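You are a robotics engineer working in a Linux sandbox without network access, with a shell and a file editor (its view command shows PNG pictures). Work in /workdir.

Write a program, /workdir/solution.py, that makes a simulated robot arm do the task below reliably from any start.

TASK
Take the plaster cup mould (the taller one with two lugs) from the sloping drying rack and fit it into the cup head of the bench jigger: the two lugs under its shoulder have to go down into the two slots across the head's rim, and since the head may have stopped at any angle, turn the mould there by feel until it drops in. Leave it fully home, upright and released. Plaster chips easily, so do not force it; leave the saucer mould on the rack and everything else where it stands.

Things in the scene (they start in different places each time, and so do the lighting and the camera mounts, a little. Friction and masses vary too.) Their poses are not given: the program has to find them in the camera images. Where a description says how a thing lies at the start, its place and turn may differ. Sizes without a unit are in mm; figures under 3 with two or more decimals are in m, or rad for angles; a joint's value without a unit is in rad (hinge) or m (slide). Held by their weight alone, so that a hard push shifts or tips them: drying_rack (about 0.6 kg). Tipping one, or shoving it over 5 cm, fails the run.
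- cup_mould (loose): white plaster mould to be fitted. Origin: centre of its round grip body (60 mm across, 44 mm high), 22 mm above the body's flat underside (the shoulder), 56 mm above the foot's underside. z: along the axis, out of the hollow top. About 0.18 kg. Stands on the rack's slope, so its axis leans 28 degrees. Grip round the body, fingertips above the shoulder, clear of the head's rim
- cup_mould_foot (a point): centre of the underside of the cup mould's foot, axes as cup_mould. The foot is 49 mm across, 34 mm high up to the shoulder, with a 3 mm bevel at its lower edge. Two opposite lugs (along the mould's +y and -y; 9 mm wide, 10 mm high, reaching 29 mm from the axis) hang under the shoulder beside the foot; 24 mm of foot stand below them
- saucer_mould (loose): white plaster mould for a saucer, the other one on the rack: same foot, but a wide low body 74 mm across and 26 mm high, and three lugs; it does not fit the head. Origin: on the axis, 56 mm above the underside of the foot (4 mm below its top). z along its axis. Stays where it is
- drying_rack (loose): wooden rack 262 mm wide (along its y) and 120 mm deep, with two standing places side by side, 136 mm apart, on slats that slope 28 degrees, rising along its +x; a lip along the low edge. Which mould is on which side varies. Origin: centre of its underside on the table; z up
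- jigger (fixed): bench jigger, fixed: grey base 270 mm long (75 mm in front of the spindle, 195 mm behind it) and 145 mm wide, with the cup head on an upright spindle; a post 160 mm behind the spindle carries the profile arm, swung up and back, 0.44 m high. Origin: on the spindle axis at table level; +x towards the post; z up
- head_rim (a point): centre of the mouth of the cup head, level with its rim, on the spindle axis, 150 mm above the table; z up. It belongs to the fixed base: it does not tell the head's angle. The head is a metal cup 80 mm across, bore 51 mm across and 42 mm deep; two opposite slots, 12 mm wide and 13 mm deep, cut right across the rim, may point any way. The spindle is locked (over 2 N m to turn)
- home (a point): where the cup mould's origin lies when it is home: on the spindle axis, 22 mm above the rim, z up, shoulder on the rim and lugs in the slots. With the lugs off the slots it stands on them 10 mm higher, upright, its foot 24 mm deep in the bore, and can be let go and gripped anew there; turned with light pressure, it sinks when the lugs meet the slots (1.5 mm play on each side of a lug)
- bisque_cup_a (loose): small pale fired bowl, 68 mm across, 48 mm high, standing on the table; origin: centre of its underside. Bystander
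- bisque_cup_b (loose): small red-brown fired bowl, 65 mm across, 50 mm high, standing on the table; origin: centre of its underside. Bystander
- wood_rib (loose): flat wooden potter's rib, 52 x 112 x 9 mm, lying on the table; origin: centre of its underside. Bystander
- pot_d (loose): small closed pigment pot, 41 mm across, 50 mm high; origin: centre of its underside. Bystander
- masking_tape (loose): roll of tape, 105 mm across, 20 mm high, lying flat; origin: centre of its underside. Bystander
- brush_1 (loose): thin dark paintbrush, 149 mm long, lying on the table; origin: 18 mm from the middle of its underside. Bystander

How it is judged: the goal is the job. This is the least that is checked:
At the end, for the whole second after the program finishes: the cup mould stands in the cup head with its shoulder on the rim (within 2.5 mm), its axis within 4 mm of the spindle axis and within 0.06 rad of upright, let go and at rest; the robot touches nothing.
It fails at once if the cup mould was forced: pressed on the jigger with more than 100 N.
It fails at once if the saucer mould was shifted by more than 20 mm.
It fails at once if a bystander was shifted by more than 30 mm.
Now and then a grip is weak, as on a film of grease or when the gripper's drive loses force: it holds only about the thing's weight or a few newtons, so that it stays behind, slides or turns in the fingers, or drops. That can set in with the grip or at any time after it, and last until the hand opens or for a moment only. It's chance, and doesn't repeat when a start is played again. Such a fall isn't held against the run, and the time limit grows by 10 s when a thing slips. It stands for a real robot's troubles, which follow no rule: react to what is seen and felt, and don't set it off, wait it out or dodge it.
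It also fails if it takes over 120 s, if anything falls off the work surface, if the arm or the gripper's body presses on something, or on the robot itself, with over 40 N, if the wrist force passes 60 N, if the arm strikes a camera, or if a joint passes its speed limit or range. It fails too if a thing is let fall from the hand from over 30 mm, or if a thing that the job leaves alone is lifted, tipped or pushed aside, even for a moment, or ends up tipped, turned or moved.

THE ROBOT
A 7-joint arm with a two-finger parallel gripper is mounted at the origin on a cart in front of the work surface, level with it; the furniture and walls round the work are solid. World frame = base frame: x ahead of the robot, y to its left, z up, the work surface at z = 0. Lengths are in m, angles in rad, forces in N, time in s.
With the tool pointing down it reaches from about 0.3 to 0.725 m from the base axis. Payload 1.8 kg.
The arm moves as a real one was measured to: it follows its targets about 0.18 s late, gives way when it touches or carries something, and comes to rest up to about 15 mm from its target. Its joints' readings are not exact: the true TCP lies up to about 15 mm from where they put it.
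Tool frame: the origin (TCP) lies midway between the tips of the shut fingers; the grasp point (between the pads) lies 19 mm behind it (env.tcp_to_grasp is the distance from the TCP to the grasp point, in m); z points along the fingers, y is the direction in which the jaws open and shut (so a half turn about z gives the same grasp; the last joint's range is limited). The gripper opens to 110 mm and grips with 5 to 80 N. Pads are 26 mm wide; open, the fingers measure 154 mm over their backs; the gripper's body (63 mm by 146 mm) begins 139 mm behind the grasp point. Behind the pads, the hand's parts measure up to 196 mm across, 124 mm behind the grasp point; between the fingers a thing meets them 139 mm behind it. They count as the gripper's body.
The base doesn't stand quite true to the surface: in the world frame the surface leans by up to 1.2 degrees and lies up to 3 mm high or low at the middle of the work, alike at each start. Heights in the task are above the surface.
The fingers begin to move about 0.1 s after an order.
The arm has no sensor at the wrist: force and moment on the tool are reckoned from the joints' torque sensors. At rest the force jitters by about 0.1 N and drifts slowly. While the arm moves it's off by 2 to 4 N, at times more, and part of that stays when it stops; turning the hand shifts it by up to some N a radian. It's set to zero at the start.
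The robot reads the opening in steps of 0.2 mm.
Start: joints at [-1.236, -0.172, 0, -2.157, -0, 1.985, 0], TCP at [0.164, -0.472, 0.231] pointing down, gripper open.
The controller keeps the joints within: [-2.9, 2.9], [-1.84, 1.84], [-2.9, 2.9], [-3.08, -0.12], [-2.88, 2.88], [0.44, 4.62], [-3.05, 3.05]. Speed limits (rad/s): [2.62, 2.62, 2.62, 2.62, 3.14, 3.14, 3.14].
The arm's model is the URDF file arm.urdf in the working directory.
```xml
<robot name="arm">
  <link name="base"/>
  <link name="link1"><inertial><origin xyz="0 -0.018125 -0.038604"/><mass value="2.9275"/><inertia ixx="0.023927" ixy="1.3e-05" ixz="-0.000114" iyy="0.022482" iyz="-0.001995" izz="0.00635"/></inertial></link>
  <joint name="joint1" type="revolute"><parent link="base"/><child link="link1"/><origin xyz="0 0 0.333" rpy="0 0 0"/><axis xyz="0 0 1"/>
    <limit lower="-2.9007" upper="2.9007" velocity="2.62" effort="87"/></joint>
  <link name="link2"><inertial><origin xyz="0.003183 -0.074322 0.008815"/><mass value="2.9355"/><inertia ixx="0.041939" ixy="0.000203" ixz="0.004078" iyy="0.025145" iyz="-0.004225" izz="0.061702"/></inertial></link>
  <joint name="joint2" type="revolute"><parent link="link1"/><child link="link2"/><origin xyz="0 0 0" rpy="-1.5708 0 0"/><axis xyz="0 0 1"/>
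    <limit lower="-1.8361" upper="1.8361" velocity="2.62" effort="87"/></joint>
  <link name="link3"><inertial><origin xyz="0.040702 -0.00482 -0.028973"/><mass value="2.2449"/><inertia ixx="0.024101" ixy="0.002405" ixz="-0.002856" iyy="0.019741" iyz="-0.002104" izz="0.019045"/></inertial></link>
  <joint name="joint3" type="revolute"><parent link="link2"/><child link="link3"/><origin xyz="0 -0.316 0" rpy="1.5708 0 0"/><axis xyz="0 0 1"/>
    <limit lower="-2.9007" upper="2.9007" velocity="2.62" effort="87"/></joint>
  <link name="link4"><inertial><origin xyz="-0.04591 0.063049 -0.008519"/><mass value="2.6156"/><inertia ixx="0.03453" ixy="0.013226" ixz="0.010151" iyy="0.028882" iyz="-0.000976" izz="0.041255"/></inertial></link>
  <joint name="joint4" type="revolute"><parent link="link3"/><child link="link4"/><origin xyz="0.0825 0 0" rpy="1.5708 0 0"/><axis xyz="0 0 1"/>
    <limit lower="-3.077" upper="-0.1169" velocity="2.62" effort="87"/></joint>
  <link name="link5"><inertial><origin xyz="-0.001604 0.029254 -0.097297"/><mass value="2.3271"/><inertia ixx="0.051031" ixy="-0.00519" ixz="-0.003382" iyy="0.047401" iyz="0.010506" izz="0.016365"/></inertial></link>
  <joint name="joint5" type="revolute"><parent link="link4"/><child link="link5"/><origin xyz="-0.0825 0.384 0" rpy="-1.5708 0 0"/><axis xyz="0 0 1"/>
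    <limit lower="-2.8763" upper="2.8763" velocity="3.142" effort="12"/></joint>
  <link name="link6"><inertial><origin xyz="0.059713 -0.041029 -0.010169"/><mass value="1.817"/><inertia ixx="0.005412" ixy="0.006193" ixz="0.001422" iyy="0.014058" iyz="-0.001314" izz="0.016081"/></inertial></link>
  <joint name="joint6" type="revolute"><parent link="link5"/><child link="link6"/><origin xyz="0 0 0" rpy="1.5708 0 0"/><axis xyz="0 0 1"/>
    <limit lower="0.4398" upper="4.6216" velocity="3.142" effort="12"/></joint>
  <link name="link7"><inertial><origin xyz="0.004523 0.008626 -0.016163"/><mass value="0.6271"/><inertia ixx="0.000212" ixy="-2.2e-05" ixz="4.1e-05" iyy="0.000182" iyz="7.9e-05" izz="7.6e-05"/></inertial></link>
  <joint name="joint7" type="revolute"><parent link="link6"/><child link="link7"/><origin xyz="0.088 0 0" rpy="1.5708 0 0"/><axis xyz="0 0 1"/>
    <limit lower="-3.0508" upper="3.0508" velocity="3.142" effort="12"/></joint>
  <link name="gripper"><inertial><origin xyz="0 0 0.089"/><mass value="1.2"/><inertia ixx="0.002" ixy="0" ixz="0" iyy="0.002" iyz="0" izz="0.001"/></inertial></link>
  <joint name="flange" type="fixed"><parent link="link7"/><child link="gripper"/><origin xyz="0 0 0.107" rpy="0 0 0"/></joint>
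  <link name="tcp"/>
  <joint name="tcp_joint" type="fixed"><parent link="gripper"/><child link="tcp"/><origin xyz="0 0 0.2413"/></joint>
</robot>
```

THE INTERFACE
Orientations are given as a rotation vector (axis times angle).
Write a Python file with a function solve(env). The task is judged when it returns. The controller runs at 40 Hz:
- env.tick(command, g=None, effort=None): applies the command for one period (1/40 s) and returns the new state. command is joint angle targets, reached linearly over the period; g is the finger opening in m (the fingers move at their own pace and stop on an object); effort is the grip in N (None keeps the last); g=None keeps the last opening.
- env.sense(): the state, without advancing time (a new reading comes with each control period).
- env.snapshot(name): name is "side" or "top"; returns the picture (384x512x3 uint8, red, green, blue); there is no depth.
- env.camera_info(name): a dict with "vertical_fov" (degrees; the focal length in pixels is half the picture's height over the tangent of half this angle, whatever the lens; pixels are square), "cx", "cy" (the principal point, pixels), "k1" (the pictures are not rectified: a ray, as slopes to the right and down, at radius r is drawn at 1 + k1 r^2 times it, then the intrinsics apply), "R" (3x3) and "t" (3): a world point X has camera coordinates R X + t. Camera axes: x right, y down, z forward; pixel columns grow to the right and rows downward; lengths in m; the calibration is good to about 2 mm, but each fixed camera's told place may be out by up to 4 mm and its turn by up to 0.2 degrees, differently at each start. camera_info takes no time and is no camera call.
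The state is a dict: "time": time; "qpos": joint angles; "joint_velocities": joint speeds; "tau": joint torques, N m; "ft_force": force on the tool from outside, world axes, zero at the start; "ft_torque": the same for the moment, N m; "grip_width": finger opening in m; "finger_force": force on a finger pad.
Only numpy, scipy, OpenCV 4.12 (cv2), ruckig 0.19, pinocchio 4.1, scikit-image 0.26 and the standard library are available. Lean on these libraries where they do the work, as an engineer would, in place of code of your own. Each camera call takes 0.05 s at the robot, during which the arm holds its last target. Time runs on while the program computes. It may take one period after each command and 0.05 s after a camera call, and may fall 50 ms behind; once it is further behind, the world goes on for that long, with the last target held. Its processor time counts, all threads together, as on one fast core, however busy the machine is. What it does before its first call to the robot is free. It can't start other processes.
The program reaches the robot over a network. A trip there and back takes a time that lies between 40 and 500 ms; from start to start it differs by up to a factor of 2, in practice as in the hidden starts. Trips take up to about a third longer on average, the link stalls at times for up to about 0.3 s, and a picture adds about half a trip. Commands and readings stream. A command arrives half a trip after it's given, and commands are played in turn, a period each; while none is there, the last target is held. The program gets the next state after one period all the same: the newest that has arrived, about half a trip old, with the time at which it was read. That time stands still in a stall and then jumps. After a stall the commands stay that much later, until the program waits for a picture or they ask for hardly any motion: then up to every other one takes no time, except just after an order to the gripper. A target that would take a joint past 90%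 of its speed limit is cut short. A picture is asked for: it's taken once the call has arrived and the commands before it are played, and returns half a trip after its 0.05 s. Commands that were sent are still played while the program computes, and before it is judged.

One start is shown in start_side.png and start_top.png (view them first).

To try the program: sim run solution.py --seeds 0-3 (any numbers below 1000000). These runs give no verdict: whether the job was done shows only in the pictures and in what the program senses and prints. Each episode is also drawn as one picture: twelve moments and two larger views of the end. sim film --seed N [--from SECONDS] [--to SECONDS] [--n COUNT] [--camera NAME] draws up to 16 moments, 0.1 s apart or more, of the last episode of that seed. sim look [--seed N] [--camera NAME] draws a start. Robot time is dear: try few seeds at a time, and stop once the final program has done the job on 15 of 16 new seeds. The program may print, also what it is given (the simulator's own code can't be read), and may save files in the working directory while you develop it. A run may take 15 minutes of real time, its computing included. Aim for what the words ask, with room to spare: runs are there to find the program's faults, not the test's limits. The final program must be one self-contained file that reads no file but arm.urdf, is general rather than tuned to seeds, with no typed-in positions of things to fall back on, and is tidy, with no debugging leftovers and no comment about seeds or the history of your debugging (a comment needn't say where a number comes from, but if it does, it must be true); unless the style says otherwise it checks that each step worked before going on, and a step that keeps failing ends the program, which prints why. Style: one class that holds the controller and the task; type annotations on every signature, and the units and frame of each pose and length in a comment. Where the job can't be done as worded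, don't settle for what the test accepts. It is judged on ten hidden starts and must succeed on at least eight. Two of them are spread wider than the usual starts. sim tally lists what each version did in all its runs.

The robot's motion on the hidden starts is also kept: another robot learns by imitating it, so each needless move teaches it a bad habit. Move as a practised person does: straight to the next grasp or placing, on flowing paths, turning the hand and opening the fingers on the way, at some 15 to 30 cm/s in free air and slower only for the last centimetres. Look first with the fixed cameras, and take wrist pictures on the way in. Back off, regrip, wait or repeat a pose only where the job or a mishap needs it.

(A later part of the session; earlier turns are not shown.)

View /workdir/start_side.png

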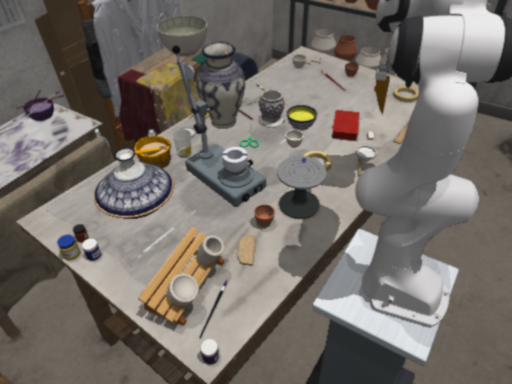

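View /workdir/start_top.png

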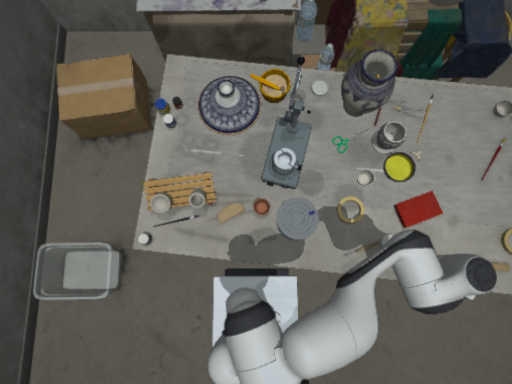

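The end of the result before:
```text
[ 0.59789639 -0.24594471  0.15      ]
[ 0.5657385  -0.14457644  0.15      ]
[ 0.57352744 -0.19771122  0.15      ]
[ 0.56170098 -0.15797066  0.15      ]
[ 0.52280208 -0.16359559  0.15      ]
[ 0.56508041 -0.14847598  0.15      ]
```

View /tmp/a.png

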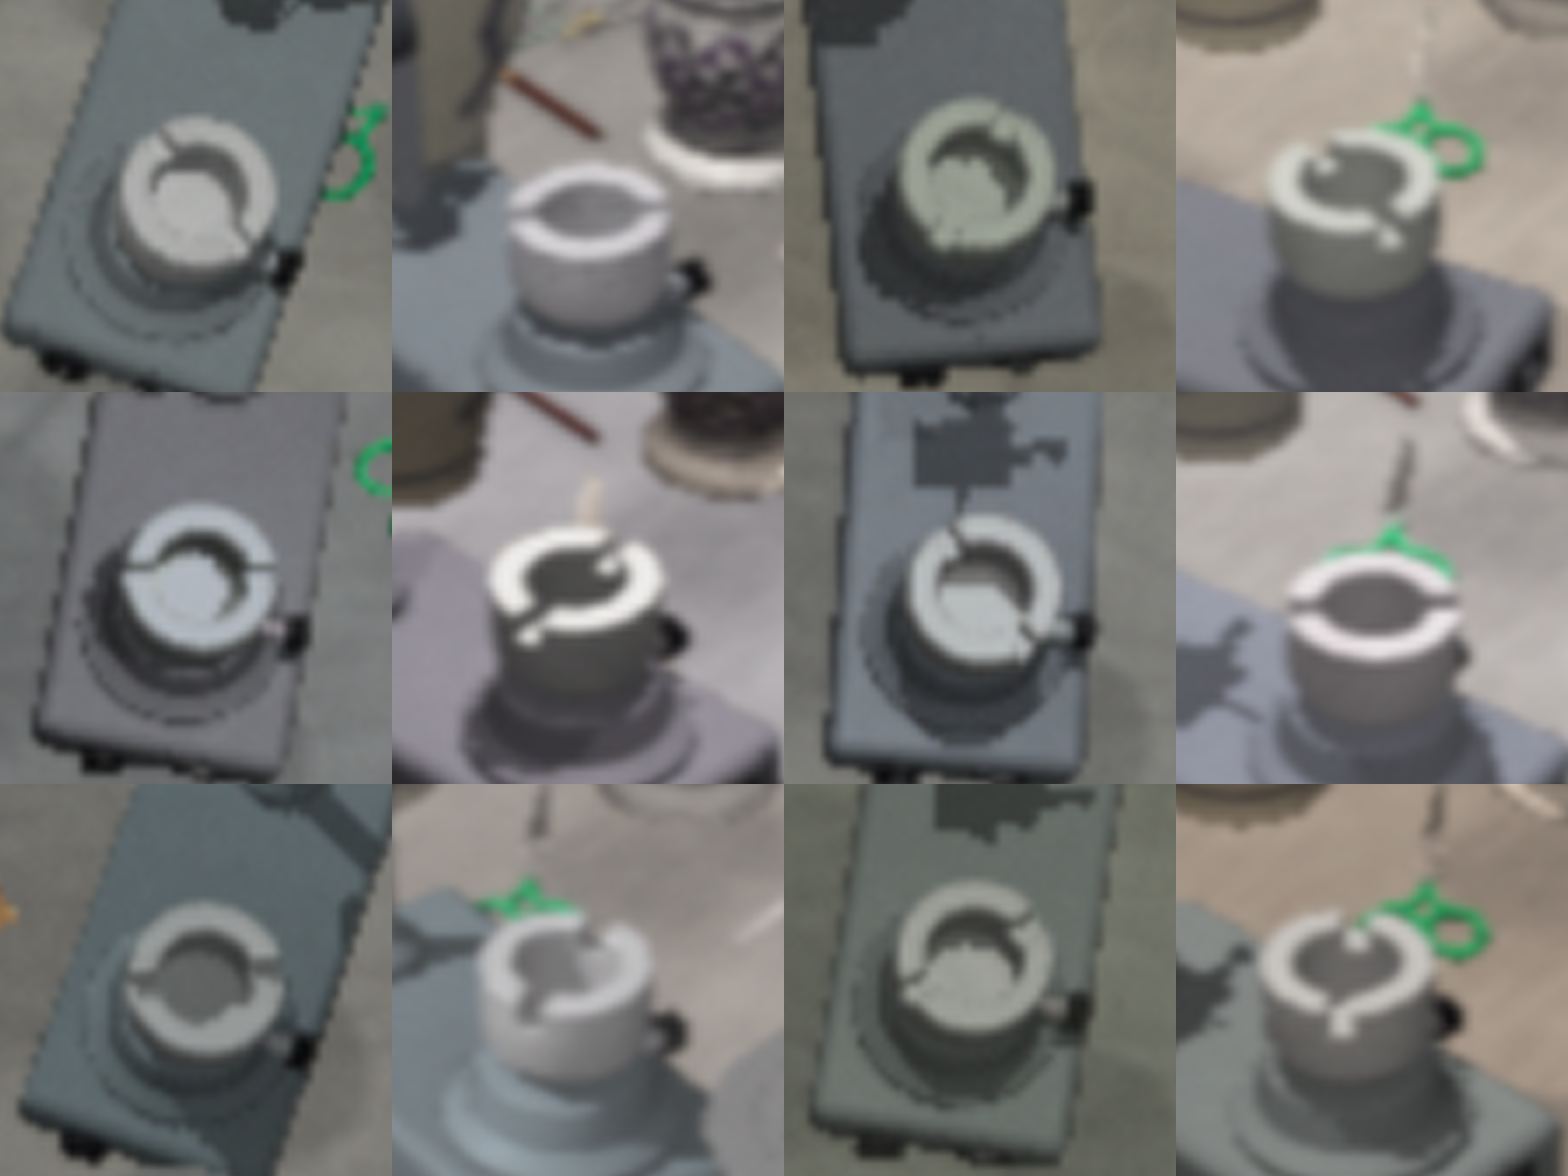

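```bash
cd /workdir; cat >> dev/common.py <<'E'
def tri(c,uv):
    A=np.zeros((3,3));b=np.zeros(3)
    for n,p in uv.items():
        r=c[n].ray(p);r/=np.linalg.norm(r);P=np.eye(3)-np.outer(r,r);A+=P;b+=P@c[n].o
    X=np.linalg.solve(A,b);return X,[np.round(c[n].proj(X)-p,1) for n,p in uv.items()]
E
python - <<'E'
import sys;sys.path.insert(0,'dev')
from common import *
np.set_printoptions(precision=4,suppress=True)
for s,P,dy,pts in [(0,(215,158),0,dict(hl=((130,328),(892,543)),hr=((602,229),(1190,122)),ll=((178,528),(1128,685)),cup=((531,412),(1336,200)),sau=((267,462),(1170,462)))),
 (5,(213,187),770,dict(hl=((132,1140),(928,1312)),hr=((583,978),(1135,850)),ll=((207,1333),(1215,1425)),cup=((291,1268),(1236,1181)),sau=((524,1172),(1302,962)))),
 (9,(207,170),0,dict(hl=((137,310),(866,545)),hr=((611,257),(1207,102)),ll=((167,508),(1133,690)),cup=((505,436),(1346,216)),sau=((261,455),(1168,477)))),
 (12,(218,187),770,dict(hl=((134,1173),(990,1335)),hr=((553,945),(1066,862)),ll=((238,1355),(1275,1402)),cup=((546,1145),(1293,911)),sau=((322,1262),(1251,1180))))]:
    d,c=load(s);X=c['top'].onz(P,.05);R={}
    for k,(a,b) in pts.items():
        uv={'top':c['top'].proj(X)+(np.array(a)-[385,385+dy])/7,'side':c['side'].proj(X)+(np.array(b)-[385+770,385+dy])/7}
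        R[k],e=tri(c,uv);print(s,k,R[k],e)
    y=R['hl']-R['hr'];print(np.linalg.norm(y));y[2]=0;y/=np.linalg.norm(y);x=np.array([y[1],-y[0],0]);o=(R['hl']+R['hr'])/2
    for k in ['ll','cup','sau']:print('  rel',k,np.array([x,y,[0,0,1]])@(R[k]-o))
d,c=load(0)
cv2.imwrite('/tmp/a.png',np.hstack([cv2.resize(d[n],None,fx=2,fy=2,interpolation=cv2.INTER_CUBIC) for n in ['top','side']])[...,::-1])
E
```

View /tmp/a.png

```text
0 hl [0.6229 0.291  0.0694] [array([0.5, 0.9]), array([-1.4, -0.4])]
0 hr [0.6817 0.0335 0.0714] [array([0.4, 0.8]), array([-1. , -0.3])]
0 ll [0.5236 0.2707 0.0243] [array([0.1, 0.2]), array([-0.3, -0.1])]
0 cup [0.5679 0.0697 0.1068] [array([0.3, 0.7]), array([-1. , -0.2])]
0 sau [0.5444 0.2116 0.0876] [array([0.4, 0.7]), array([-1. , -0.2])]
0.2641702296846873
  rel ll [-0.1013  0.1344 -0.0461]
  rel cup [-0.1029 -0.0714  0.0364]
  rel sau [-0.0942  0.0722  0.0172]
5 hl [0.4916 0.2798 0.0868] [array([-0.1, -0.2]), array([0.2, 0.1])]
5 hr [0.5737 0.0323 0.0866] [array([-0., -0.]), array([0., 0.])]
5 ll [0.3887 0.2455 0.0499] [array([0. , 0.1]), array([-0.1, -0. ])]
5 cup [0.4126 0.1893 0.1193] [array([-0. , -0.1]), array([0.1, 0. ])]
5 sau [0.4631 0.0668 0.1046] [array([-0.1, -0.2]), array([0.3, 0.1])]
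0.26068025785237814
  rel ll [-0.1085  0.1302 -0.0368]
  rel cup [-0.1035  0.0693  0.0326]
  rel sau [-0.0941 -0.0628  0.0178]
9 hl [0.5555 0.3343 0.071 ] [array([0.2, 0.5]), array([-0.8, -0.2])]
9 hr [0.6077 0.0754 0.0714] [array([0.2, 0.5]), array([-0.7, -0.2])]
9 ll [0.4497 0.3107 0.0404] [array([0.3, 0.9]), array([-1.3, -0.4])]
9 cup [0.4933 0.1212 0.1083] [array([0.1, 0.3]), array([-0.4, -0.1])]
9 sau [0.4757 0.2535 0.0882] [array([0.2, 0.5]), array([-0.7, -0.2])]
0.2641578692882214
  rel ll [-0.1083  0.1298 -0.0308]
  rel cup [-0.1031 -0.0645  0.0371]
  rel sau [-0.0942  0.0686  0.017 ]
12 hl [0.4523 0.2556 0.0845] [array([0.1, 0.1]), array([-0.2, -0.1])]
12 hr [0.5873 0.0331 0.085 ] [array([-0., -0.]), array([0., 0.])]
12 ll [0.3596 0.1996 0.0509] [array([-0.1, -0.1]), array([0.2, 0.1])]
12 cup [0.4674 0.0322 0.1201] [array([-0., -0.]), array([0., 0.])]
12 sau [0.4049 0.1501 0.1028] [array([-0.1, -0.2]), array([0.3, 0.1])]
0.26019200395516456
  rel ll [-0.1083  0.1303 -0.0339]
  rel cup [-0.103  -0.0688  0.0353]
  rel sau [-0.0953  0.0645  0.0181]
```

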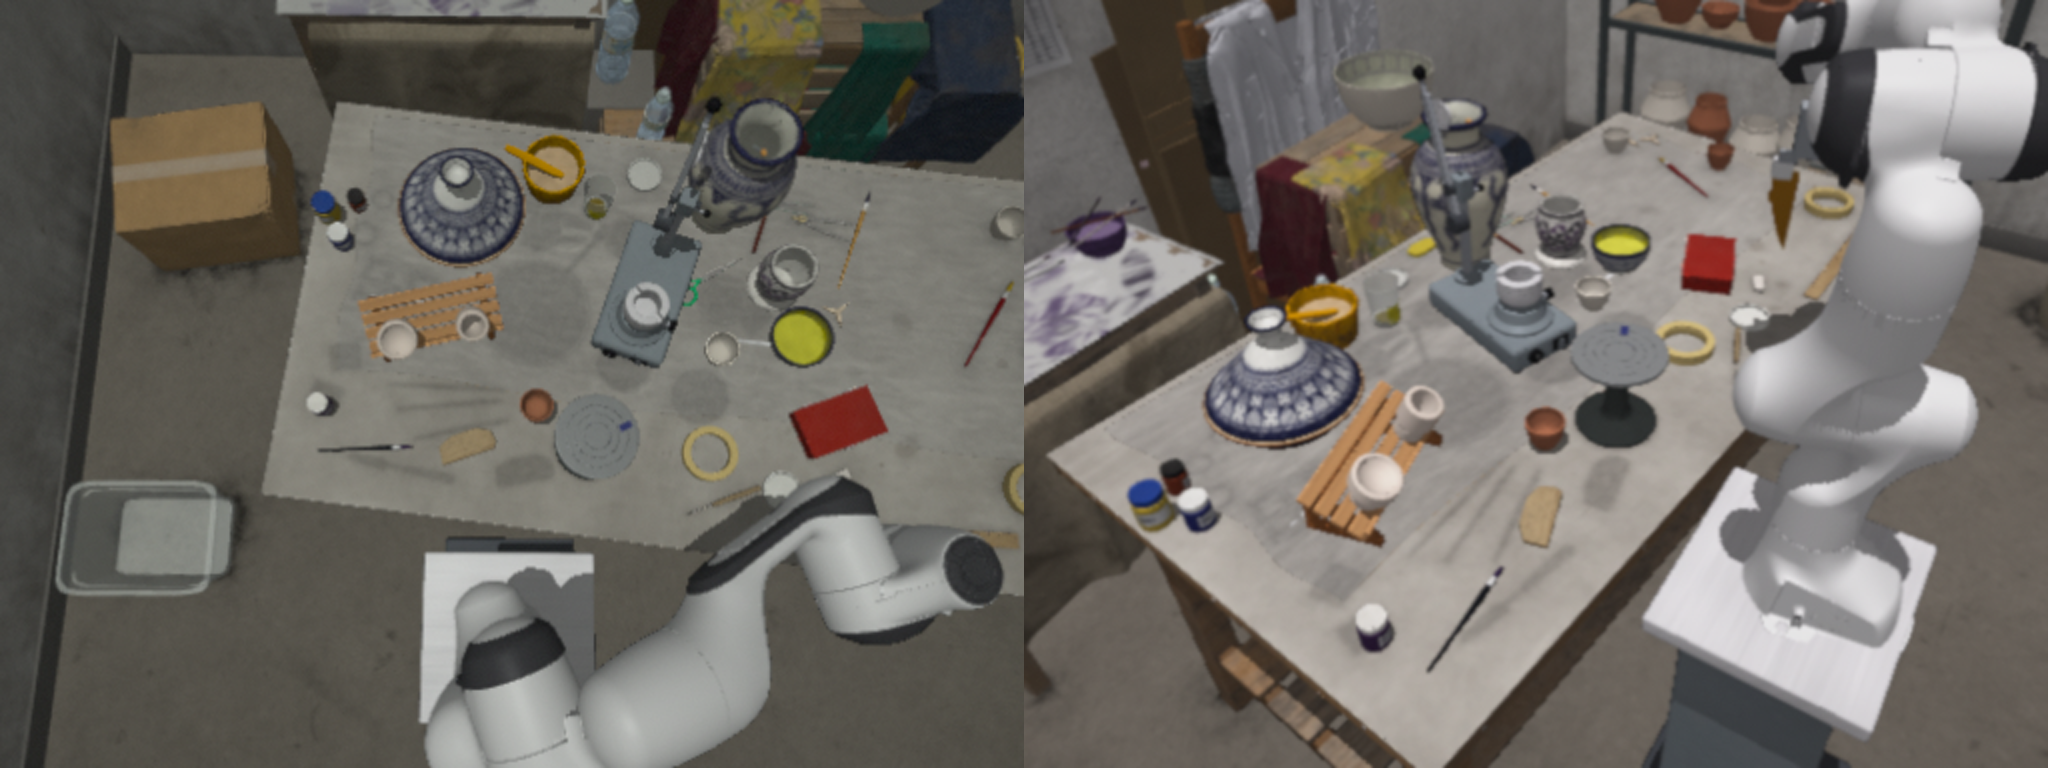

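```bash
cd /workdir; cat > dev/vis.py <<'E'
import numpy as np, cv2
from scipy import ndimage, optimize
from common import *
SL=np.radians(28)
def sample(img,uv):
    sh=uv.shape[:-1]; m=uv.reshape(-1,sh[-1],2).astype(np.float32)
    o=cv2.remap(img,m,None,cv2.INTER_LINEAR,borderMode=cv2.BORDER_REPLICATE)
    return o.reshape(sh+img.shape[2:])
def wood(im):
    f=im.astype(np.float32)+4;r,g,b=f[...,0],f[...,1],f[...,2]
    s=(r-b)/r; h=(g-b)/np.maximum(r-b,1)
    return np.clip((s-0.25)/0.15,0,1)*np.clip((0.33-abs(h-0.55))/0.1,0,1)
def plan(cam,img,z,res=0.004):
    xs=np.arange(0.15,0.9,res);ys=np.arange(-0.6,0.6,res)
    X=np.stack(np.broadcast_arrays(xs[:,None],ys[None,:],z),-1)
    return sample(img,cam.proj(X)),X
if __name__=='__main__':
    d,c=load(0)
    for k,(a,b) in dict(wheel=((597,436),(1619,351)),tag=((456,172),(1266,319)),vase=((767,130),(1460,113)),knob=((713,104),(1420,73)),head=((647,303),(1519,274))).items():
        print(k,tri(c,{'top':np.array(a)/2-.25,'side':(np.array(b)-[1024,0])/2-.25}))
    ims=[]
    for s in range(20):
        d,c=load(s);ims.append(plan(c['top'],wood(d['top']),.055)[0])
    cv2.imwrite('/tmp/a.png',255*np.vstack([np.hstack(ims[i*5:i*5+5]) for i in range(4)]))
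E
python dev/vis.py
```

View /tmp/a.png

```text
wheel (array([ 0.35860228, -0.15405326,  0.13946104]), [array([0.1, 0.3]), array([-0.3, -0.1])])
tag (array([0.83878963, 0.10028549, 0.17086617]), [array([0.4, 0.6]), array([-0.8, -0.3])])
vase (array([ 0.84766639, -0.42738282,  0.29910653]), [array([0.9, 2.2]), array([-2.1, -0.7])])
knob (array([ 0.8247943 , -0.30084615,  0.42007343]), [array([0.5, 1.1]), array([-1. , -0.4])])
head (array([ 0.6026402 , -0.25039646,  0.13688287]), [array([0.2, 0.5]), array([-0.6, -0.1])])
[ WARN:0@0.553] global loadsave.cpp:1063 imwrite_ Unsupported depth image for selected encoder is fallbacked to CV_8U.
```

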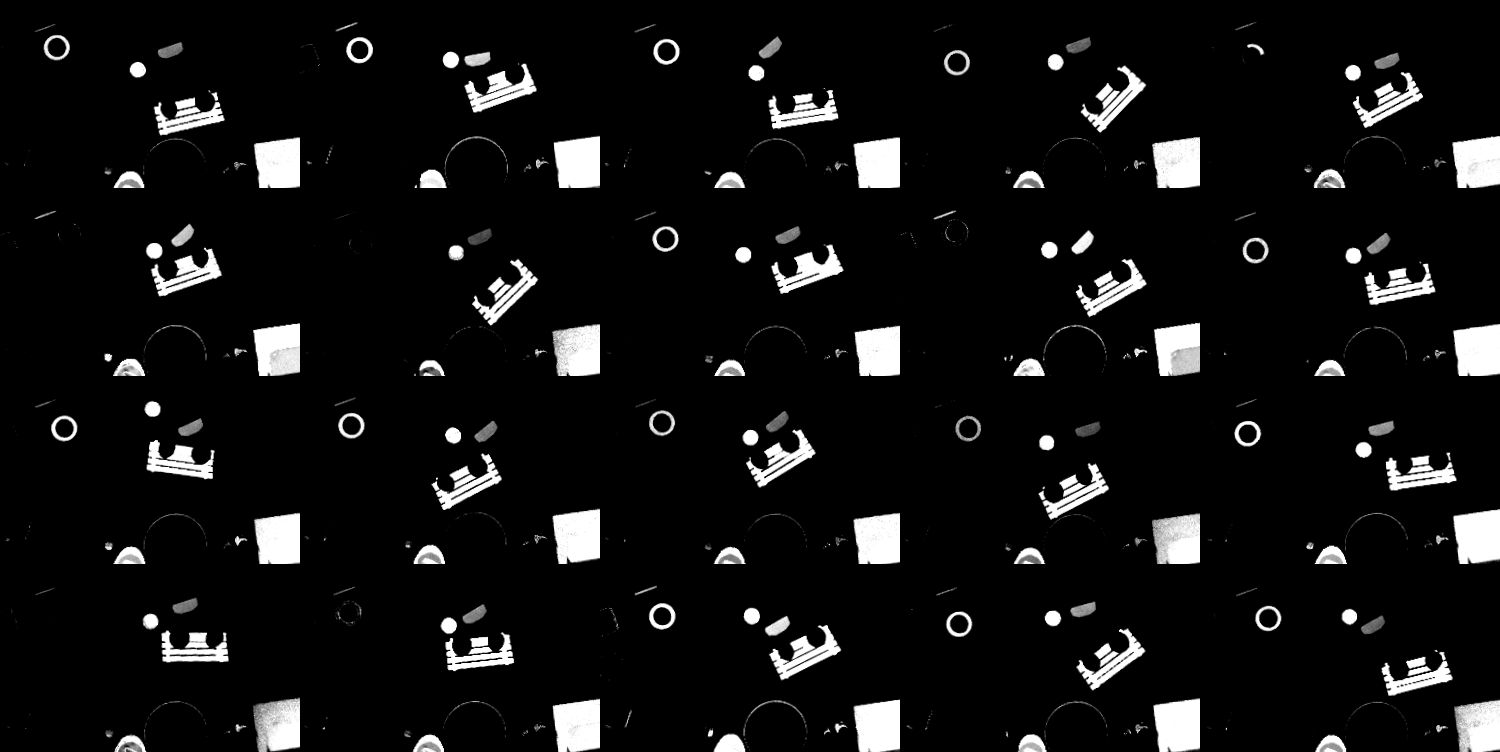

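```bash
cd /workdir; cat > dev/vis.py <<'E'
import numpy as np, cv2, time
from scipy import ndimage, optimize
from scipy.spatial.transform import Rotation as Rot
from common import *
cv2.setNumThreads(0)
SL=np.radians(28)
def sample(img,uv):
    sh=uv.shape[:-1]; m=uv.reshape(-1,sh[-1],2).astype(np.float32)
    o=cv2.remap(img,m,None,cv2.INTER_LINEAR,borderMode=cv2.BORDER_REPLICATE)
    return o.reshape(sh+img.shape[2:])
def wood(im):
    f=im.astype(np.float32)+4;r,g,b=f[...,0],f[...,1],f[...,2]
    s=(r-b)/r; h=(g-b)/np.maximum(r-b,1)
    return np.clip((s-0.25)/0.15,0,1)*np.clip((0.33-abs(h-0.55))/0.1,0,1)
def plan(cam,img,z,res=0.004):
    xs=np.arange(0.15,0.9,res);ys=np.arange(-0.6,0.6,res)
    X=np.stack(np.broadcast_arrays(xs[:,None],ys[None,:],z),-1)
    return sample(img,cam.proj(X)),X
def rz(a): return Rot.from_euler('z',a).as_matrix()
def rack_coarse(cam,im):
    res=.008
    m,X=plan(cam,cv2.GaussianBlur(wood(im),(0,0),1.),.06,res)
    g=np.arange(-22,23)*res;gx,gy=np.meshgrid(g,g,indexing='ij');best=(-9,)
    for a in np.radians(np.arange(0,360,6)):
        x=gx*np.cos(a)+gy*np.sin(a);y=-gx*np.sin(a)+gy*np.cos(a)
        ins=(abs(x)<.054)&(abs(y)<.131);hole=np.hypot(x+.035,abs(y)-.068)<.03
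        out=(abs(x)<.075)&(abs(y)<.152)&~ins
        k=(ins&~hole)/np.sum(ins&~hole)-.7*out/out.sum()-.3*hole/hole.sum()
        r=cv2.filter2D(m,-1,k.astype(np.float32),borderType=cv2.BORDER_CONSTANT);i=np.unravel_index(r.argmax(),r.shape)
        if r[i]>best[0]:best=(r[i],X[i],a)
    return best
def circle(r,z=0.,n=48):
    a=np.arange(n)*2*np.pi/n;N=np.stack([np.cos(a),np.sin(a),0*a],-1)
    return N*r+[0,0,z],np.cross([0,0,1],N)
def seg(a,b,n):
    a=np.array(a,float);b=np.array(b,float);return a+np.linspace(0.05,.95,n)[:,None]*(b-a),np.tile((b-a)/np.linalg.norm(b-a),(n,1))
def contour(cam,P,T):
    uv=cam.proj(P);t=cam.proj(P+1e-3*T)-uv;t/=np.linalg.norm(t,axis=-1,keepdims=True)
    return uv,np.stack([-t[...,1],t[...,0]],-1)
def step(img,uv,n,h=.7): return sample(img,uv-h*n)-sample(img,uv+h*n)
def logim(im): return np.log(im.astype(np.float32)+10)
def escore(img,uv,n,sign,sc=.15):
    d=step(img,uv,n);mag=np.sqrt((d**2).mean(-1));v=np.where(sign==0,mag,sign*d.mean(-1))
    return np.arcsinh(v/sc).mean(-1)
def search(f,x0,half,n=7,rounds=4):
    x=np.array(x0,float);half=np.array(half,float)
    for r in range(rounds):
        g=np.stack(np.meshgrid(*[np.linspace(-1,1,n)]*len(x),indexing='ij'),-1).reshape(-1,len(x))*half+x
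        s=f(g);x=g[s.argmax()];half=half*2.4/(n-1);n=5 if n>5 else n
    return x,s.max()
def fit_ring(cam,L,c,R,ro,ri,half,n=15):
    P,T=map(np.vstack,zip(circle(ro),circle(ri)));P=P@R.T;T=T@R.T
    sign=np.r_[np.zeros(48),-np.ones(48)]
    uv,nn=contour(cam,P+c,T);u0=cam.proj(c)
    x,s=search(lambda g:escore(L,uv+g[:,None],nn,sign),[0,0],[half,half],n,6)
    return cam.onz(u0+x,c[2]),s,uv+x
def fit_rack(cam,im,c,a):
    f=im.astype(np.float32)+4;S=((f[...,0]-f[...,2])/f[...,0])
    hx=.054;h=.078;lo=[-.04,h-.094*np.tan(SL)]
    P,T=map(np.vstack,zip(seg([lo[0],-.131,lo[1]],[hx,-.131,h],16),seg([hx,-.131,h],[hx,.131,h],48),seg([hx,.131,h],[lo[0],.131,lo[1]],16)))
    def con(g):
        R=Rot.from_euler('z',g[:,2:]).as_matrix().transpose(0,2,1)
        return contour(cam,P@R+np.c_[g[:,:2],0*g[:,0]][:,None],T@R)
    x,s=search(lambda g:step(S,*con(g),1.).mean(-1),[c[0],c[1],a],[.016,.016,.08],9,6)
    return x,s,con(x[None])[0][0]
def head_coarse(d,c):
    res=.004;tot=0
    g=np.arange(-14,15)*res;r=np.hypot(*np.meshgrid(g,g))
    ring=(r>.027)&(r<.038);inn=(r<.023)&(r>.014);out=(r>.043)&(r<.052);k=(ring/ring.sum()-.5*inn/inn.sum()-.5*out/out.sum()).astype(np.float32)
    rs=[]
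    for n in c:
        m,X=plan(c[n],np.log(d[n].min(-1).astype(np.float32)+10),.15,res)
        rs.append(ndimage.maximum_filter(cv2.filter2D(m,-1,k),5))
    t=np.minimum(*rs);i=np.unravel_index(ndimage.gaussian_filter(t,1).argmax(),t.shape);t2=t.copy();t2[np.linalg.norm(X-X[i],axis=-1)<.05]=0
    return X[i],t[i],t2.max()
if __name__=='__main__':
    np.set_printoptions(precision=4,suppress=True,linewidth=200)
    tiles=[];out={}
    for s in range(20):
        d,c=load(s);t0=time.process_time();L={n:logim(d[n]) for n in c}
        sc,X,a=rack_coarse(c['top'],d['top']);t1=time.process_time()
        rk={n:fit_rack(c[n],d[n],X,a) for n in c}
        yaw=np.mean([rk[n][0][2] for n in c]);Rm=rz(yaw)@Rot.from_euler('y',-SL).as_matrix()
        res={}
        for sd in (-1,1):
          for n in c:
            o=np.r_[rk[n][0][:2],0]
            res[sd,n]=fit_ring(c[n],L[n],o+rz(yaw)@[-.049,sd*.068,.113],Rm,.030,.021,3.5),fit_ring(c[n],L[n],o+rz(yaw)@[-.0405,sd*.068,.096],Rm,.037,.031,3.5)
        tot={sd:sum(res[sd,n][0][1]+res[-sd,n][1][1] for n in c) for sd in (-1,1)};sd=max(tot,key=tot.get)
        H,h1,h2=head_coarse(d,c);hd={n:fit_ring(c[n],L[n],H,np.eye(3),.04,.0255,4) for n in c}
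        print(s,'%.2f %.2f'%(t1-t0,time.process_time()-t0),'rack %.2f'%sc,np.degrees([rk[n][0][2] for n in c]).round(1),'%.1f %.1f'%(tot[sd],tot[-sd]),[(1e3*rz(-yaw)@(res[sd,n][0][0]-np.r_[rk[n][0][:2],0]))[:2].round(1) for n in c],res[sd,'top'][0][0],'dcup',(1e3*(res[sd,'top'][0][0]-res[sd,'side'][0][0]))[:2].round(1),'head %.2f %.2f'%(h1,h2),hd['top'][0][:2],(1e3*(hd['top'][0]-hd['side'][0]))[:2].round(1))
        out[s]=dict(yaw=yaw,cup={n:res[sd,n][0][0] for n in c},head={n:hd[n][0] for n in c})
        row=[]
        for n in c:
            for X,_,uv in (res[sd,n][0],hd[n]):
                u=c[n].proj(X);t=crop(d[n],u,16,6)
                for p in (uv-u)*6+96:cv2.circle(t,tuple(np.round(p).astype(int).tolist()),1,(255,0,0),-1)
                row.append(t)
        tiles.append(np.hstack(row))
    pickle.dump(out,open('/workdir/data/est.pkl','wb'))
    cv2.imwrite('/tmp/a.png',np.vstack([np.hstack(tiles[i*2:i*2+2]) for i in range(10)])[...,::-1])
E
python dev/vis.py
```

View /tmp/a.png

```text
0 0.07 0.17 rack 0.67 [13.2 12.9] 3.7 1.9 [array([-49.2, -83.2]), array([-51. , -71.4])] [0.5669 0.0712 0.113 ] dcup [ 6.7 -2. ] head 0.37 0.35 [ 0.8654 -0.0859] [12.9 -6.5]
1 0.07 0.16 rack 0.72 [19.6 19.3] 3.1 1.9 [array([-52.4, -88.4]), array([-51.3, -66.9])] [0.4722 0.118  0.113 ] dcup [-4.2 12.3] head 0.36 0.35 [ 0.5768 -0.1434] [-4.   8.1]
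2 0.07 0.16 rack 0.66 [8.8 8.9] 3.8 2.1 [array([-50.7,  64.1]), array([-50.4,  70.2])] [0.5214 0.2709 0.113 ] dcup [-0.8 -0.3] head 0.34 0.34 [ 0.87   -0.0824] [ 1.2 -1.1]
3 0.07 0.17 rack 0.66 [47.2 46.1] 3.4 1.6 [array([-54.7, -63.1]), array([-51.7, -68.1])] [0.5555 0.1637 0.113 ] dcup [-5.5  5.9] head 0.37 0.35 [ 0.5693 -0.1702] [-3.1  3.2]
4 0.08 0.17 rack 0.66 [28.2 28.2] 3.9 1.7 [array([-51.8,  71.1]), array([-51.3,  71.8])] [0.4668 0.1863 0.113 ] dcup [-5.7  4.2] head 0.41 0.36 [ 0.9019 -0.0308] [3.  0.3]
5 0.07 0.16 rack 0.70 [19.4 19. ] 4.4 1.9 [array([-52.7,  75.1]), array([-50.8,  70.1])] [0.4131 0.1904 0.113 ] dcup [-3.3  7.1] head 0.46 0.39 [ 0.5794 -0.1999] [-3.6  2.2]
6 0.08 0.19 rack 0.64 [45.  44.2] 3.3 1.6 [array([-54.5, -55.9]), array([-52.2, -64.5])] [0.5708 0.1328 0.113 ] dcup [-4.6  4.7] head 0.34 0.33 [ 0.586  -0.1065] [-0.7 -0.4]
7 0.07 0.17 rack 0.71 [20.  20.3] 4.5 2.2 [array([-52.5,  53.7]), array([-52.1,  66.5])] [0.3987 0.2693 0.113 ] dcup [-1.9  4.9] head 0.46 0.41 [ 0.5665 -0.183 ] [-1.   1.4]
8 0.07 0.16 rack 0.67 [30.3 30.2] 3.9 1.5 [array([-53. , -68.1]), array([-52.2, -70.6])] [0.5371 0.1515 0.113 ] dcup [-4.1 12.6] head 0.38 0.28 [ 0.5488 -0.1651] [-3.2 10.1]
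9 0.07 0.17 rack 0.66 [11.5 11.6] 4.1 1.7 [array([-49.2, -67.8]), array([-51.3, -65.1])] [0.4935 0.1214 0.113 ] dcup [ 4.9 -1.7] head 0.46 0.41 [ 0.5611 -0.16  ] [  6.9 -11.5]
10 0.07 0.17 rack 0.70 [352.4 352.2] 3.3 1.5 [array([-51.2, -69.7]), array([-52. , -65.5])] [0.4229 0.0638 0.113 ] dcup [-1.6  2.9] head 0.30 0.30 [ 0.9121 -0.0378] [ 13.4 -14.3]
11 0.07 0.16 rack 0.64 [27.5 27.5] 3.1 2.1 [array([-49.1, -71.2]), array([-48.1, -69.7])] [ 0.5592 -0.0207  0.113 ] dcup [-17.7   5.4] head 0.27 0.24 [ 0.5241 -0.1679] [-15.    0.9]
12 0.07 0.16 rack 0.69 [32.4 31.4] 4.1 1.9 [array([-53., -67.]), array([-52.2, -69.8])] [0.4681 0.0316 0.113 ] dcup [-3.9  7.8] head 0.40 0.36 [ 0.5638 -0.1683] [-3.3  1. ]
13 0.07 0.16 rack 0.65 [27.2 27.2] 3.6 1.5 [array([-52.3,  64.9]), array([-51.5,  66.4])] [0.5314 0.1263 0.113 ] dcup [2.8 6.9] head 0.48 0.39 [ 0.9131 -0.0385] [13.   0.3]
14 0.07 0.16 rack 0.67 [8.3 8.1] 4.1 1.8 [array([-51.3, -77.6]), array([-51.7, -66.4])] [0.4852 0.2064 0.113 ] dcup [-5.5  9.4] head 0.36 0.35 [ 0.5479 -0.1949] [-4.8  4.5]
15 0.07 0.17 rack 0.65 [0.  0.5] 4.3 1.7 [array([-51.6,  69. ]), array([-52. ,  70.4])] [0.4267 0.2473 0.113 ] dcup [1.  5.6] head 0.39 0.46 [ 0.5445 -0.1375] [ 1.8 -0.5]
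16 0.07 0.16 rack 0.65 [6.4 6.4] 4.5 2.1 [array([-52.,  55.]), array([-51.5,  66.4])] [0.4414 0.175  0.113 ] dcup [-6.6  6.3] head 0.46 0.39 [ 0.5644 -0.1579] [-5.5  2.4]
17 0.07 0.17 rack 0.70 [26.8 26.6] 3.3 1.4 [array([-51.2, -62.1]), array([-52.1, -64.1])] [0.4829 0.1348 0.113 ] dcup [-7.3 12.5] head 0.39 0.34 [ 0.577  -0.1454] [-5.9  8.9]
18 0.07 0.17 rack 0.67 [37.1 36.8] 3.7 1.6 [array([-52.2, -64.1]), array([-51.1, -65.7])] [0.5255 0.1553 0.113 ] dcup [-1.2  5.9] head 0.40 0.37 [ 0.8783 -0.0394] [-26.2  -3. ]
19 0.08 0.18 rack 0.66 [14.4 14.2] 3.6 1.9 [array([-51.1,  61.2]), array([-51.3,  71.5])] [0.5168 0.3204 0.113 ] dcup [-4.6  7.5] head 0.39 0.32 [ 0.5812 -0.1107] [-4.4  2.8]
```

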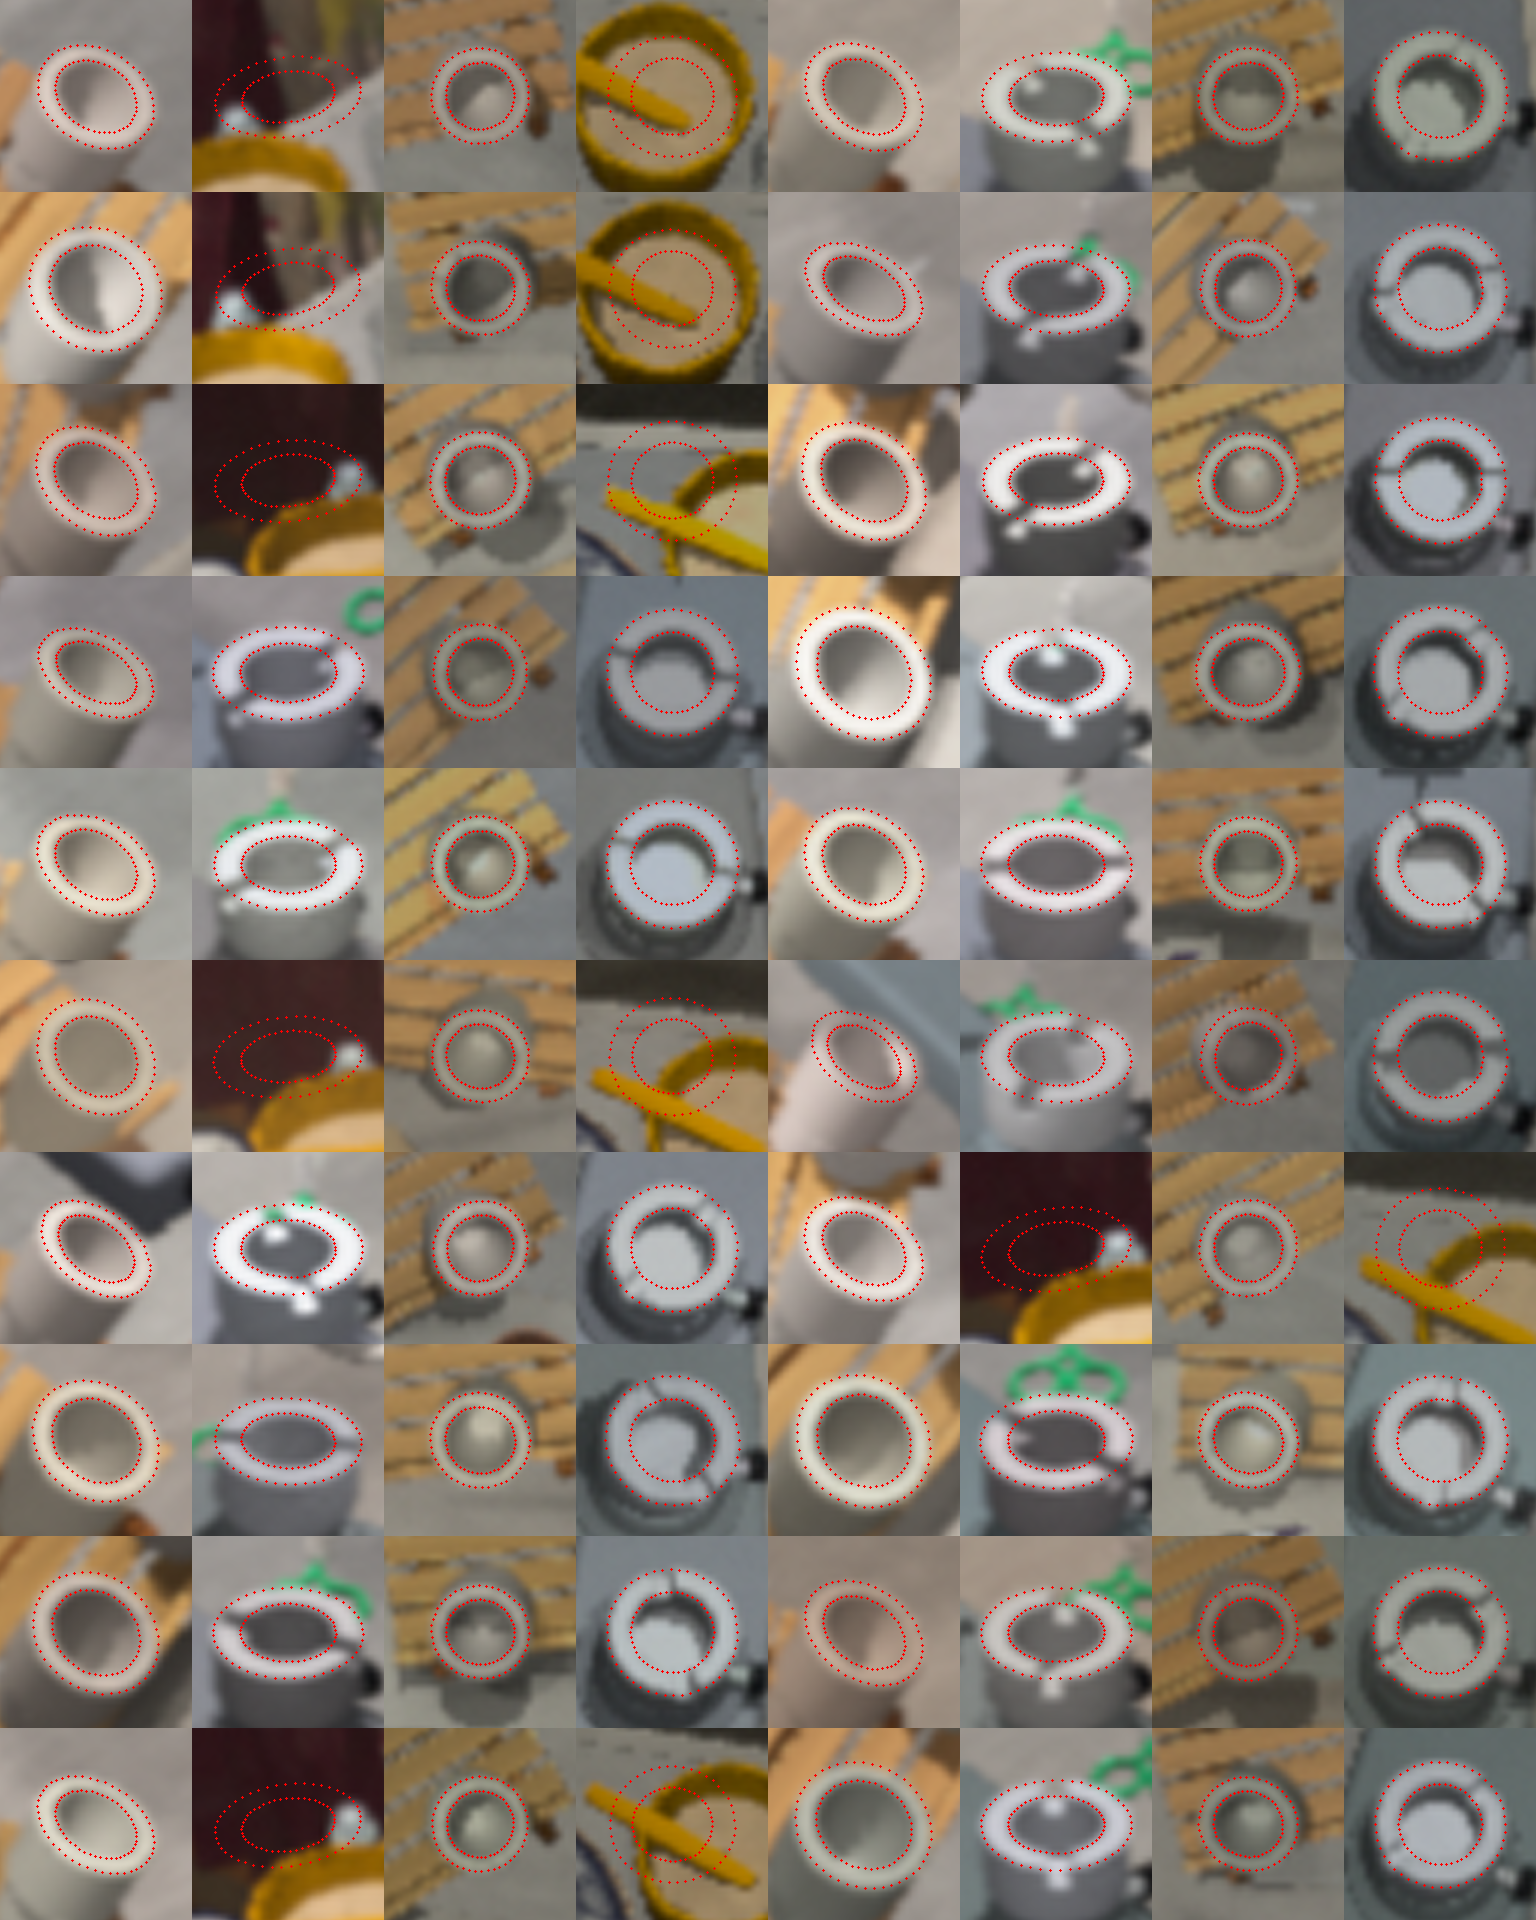

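```bash
cd /workdir; cat > dev/rob.py <<'E'
import numpy as np, pinocchio as pin, pickle, sys
from scipy.spatial.transform import Rotation as Rot
M=pin.buildModelFromUrdf('/workdir/arm.urdf');D=M.createData();F=M.getFrameId('tcp')
def fk(q):
    pin.framesForwardKinematics(M,D,np.array(q));T=D.oMf[F];return T.translation.copy(),T.rotation.copy()
def jac(q): return pin.computeFrameJacobian(M,D,np.array(q),F,pin.LOCAL_WORLD_ALIGNED).copy()
def ik(p,R,q,n=30):
    q=np.array(q)
    for _ in range(n):
        a,B=fk(q);e=np.r_[p-a,pin.log3(R@B.T)];J=jac(q);Ji=J.T@np.linalg.inv(J@J.T+1e-5*np.eye(6))
        z=np.zeros(7);z[2]=-.3*q[2]
        dq=Ji@e+z-Ji@J@z;q+=dq/max(1,abs(dq).max()/.3)
    return q
def rz(a): return Rot.from_euler('z',a).as_matrix()
def ry(a): return Rot.from_euler('y',a).as_matrix()
DOWN=np.diag([1.,-1,-1])
class Rob:
    def __init__(s,env):
        s.env=env;s.st=env.sense();s.q=s.st['qpos'].copy();s.log=[];s.pics=[];s.g=None;s.e=None
        s.info={n:env.camera_info(n) for n in ['side','top']}
        for k in range(20):
            d=pickle.load(open(f'/workdir/data/s{k}.pkl','rb'))
            if np.allclose(d['side_info']['t'],s.info['side']['t']):s.seed=k
        s.est=pickle.load(open('/workdir/data/est.pkl','rb'))[s.seed]
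    def tick(s,q):
        s.q=np.array(q);s.st=s.env.tick(s.q,s.g,s.e);s.log.append(dict(s.st,cmd=s.q.copy()))
    def hold(s,T):
        for _ in range(int(T*40)):s.tick(s.q)
    def mj(s,q,T):
        q0=s.q.copy();n=int(T*40)
        for i in range(1,n+1):
            u=i/n;s.tick(q0+(q-q0)*(10*u**3-15*u**4+6*u**5))
    def ml(s,p,R,T,lin=False):
        a,B=fk(s.q);w=pin.log3(R@B.T);n=int(T*40)
        for i in range(1,n+1):
            u=i/n;u=u if lin else 10*u**3-15*u**4+6*u**5;s.tick(ik(a+u*(p-a),pin.exp3(u*w)@B,s.q,3))
    def snap(s,tag,names=('side','top')):
        d={n:s.env.snapshot(n) for n in names};s.hold(.05);d.update(tag=tag,st=s.st,cmd=s.q.copy(),i=len(s.log));s.pics.append(d)
        print(tag,'t %.2f'%s.st['time'],'err',np.round(1e3*(fk(s.st['qpos'])[0]-fk(s.q)[0]),1),'dq',np.round(1e3*(s.st['qpos']-s.q),1),'F',s.st['ft_force'].round(1),'w',round(s.st['grip_width'],4))
    def save(s,name): pickle.dump(dict(log=s.log,pics=s.pics,info=s.info),open(f'/workdir/data/{name}_{s.seed}.pkl','wb'))
E
cat > dev/e1.py <<'E'
import sys;sys.path.insert(0,'/workdir/dev')
from rob import *
def solve(env):
    r=Rob(env);e=r.est;Rm=rz(e['yaw'])@ry(-np.radians(28));c=(e['cup']['top']+e['cup']['side'])/2;ax=Rm[:,2]
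    r.snap('start')
    r.ml(np.array([.42,-.15,.30]),rz(-.3)@DOWN,2.2);r.hold(.8);r.snap('mid')
    for k,a in enumerate([0,-1.0]):
        r.ml(c+ax*.04,Rm@rz(a)@DOWN,2.2 if k==0 else 1.2);r.hold(.8);r.snap('pre%d'%k)
    r.ml(c+ax*.04,Rm@rz(.7)@DOWN,1.8);r.hold(.8);r.snap('pre2')
    # slow ramps to see the dead band
    p=c+ax*.04;R=Rm@rz(.7)@DOWN
    for d in ([0,0,.03],[0,0,0],[0,.03,0],[0,0,0],[-.03,0,0],[0,0,0]):
        r.ml(p+d,R,1.2,True);r.hold(.4)
    r.snap('pre3')
    h=e['head']['top']
    r.ml(p+[0,0,.12],R,1.);r.ml(h+[0,0,.08],DOWN,2.);r.hold(.8);r.snap('head')
    r.g=.06;r.ml(h+[0,0,.08],rz(-1.)@DOWN,1.2);r.hold(.8);r.snap('head2')
    r.ml(h+[0,0,.08],rz(.6)@DOWN,1.6);r.hold(.8);r.snap('head3')
    r.save('e1')
E
sim run dev/e1.py --seeds 5; ls pics
```

```text
seed 5: ran (40.7 s)
  peaks (forces smoothed over 0.04 s; joint_speed as a share of its limit): {'wrist_N': 1.46, 'joint_speed': 0.56}
  printed:
    start t 1.02 err [-0. -0. -0.] dq [-0.  0. -0.  0.  0.  0.  0.] F [-0.1 -0.1 -0. ] w 0.1105
    mid t 5.22 err [-1.  -0.  -1.7] dq [-16.8 -22.1  17.9 -28.5  -0.2  24.6  23.4] F [-1.4 -4.   0.7] w 0.1105
    pre0 t 9.41 err [ 1.5 -4.4  2.9] dq [-16.9  -6.9  14.9  10.3  28.3 -25.1 -33.9] F [-2.7 -3.8 -1.2] w 0.1105
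    pre1 t 12.62 err [ 1.5 -4.3  3. ] dq [-14.6  -6.9  11.1  10.4  27.  -24.9 -35.5] F [-0.6 -2.1 -1.6] w 0.1105
    pre2 t 16.45 err [ 0.3 -1.   3.1] dq [ 11.1  -7.1 -15.8   9.9 -34.1 -23.9  42.4] F [-2.9 -5.4  0.5] w 0.1105
    pre3 t 27.25 err [-6.4 -1.2 -1.1] dq [  8.4 -25.1  -3.1 -15.3 -30.2 -13.9  46.6] F [-0.6 -4.8 -1.2] w 0.1105
    head t 32.26 err [-2.2  0.3  0.1] dq [ 16.5 -22.2 -16.4 -32.9  -1.   25.3 -16. ] F [-0.2 -2.5 -1.3] w 0.1105
    head2 t 35.46 err [-2.7  0.3 -0. ] dq [ 16.  -22.2 -16.2 -32.9  -1.1  24.  -16.1] F [1.7 0.3 1.3] w 0.06
    head3 t 39.05 err [-1.6  3.4 -0. ] dq [ 14.2 -22.2  -9.2 -32.9  -1.   24.   29.5] F [ 1.  -5.2 -0.3] w 0.06
seed 5 drawn, picture: /workdir/pics/film_21_5.png
1 run
film_21_5.png
look_1.png
```

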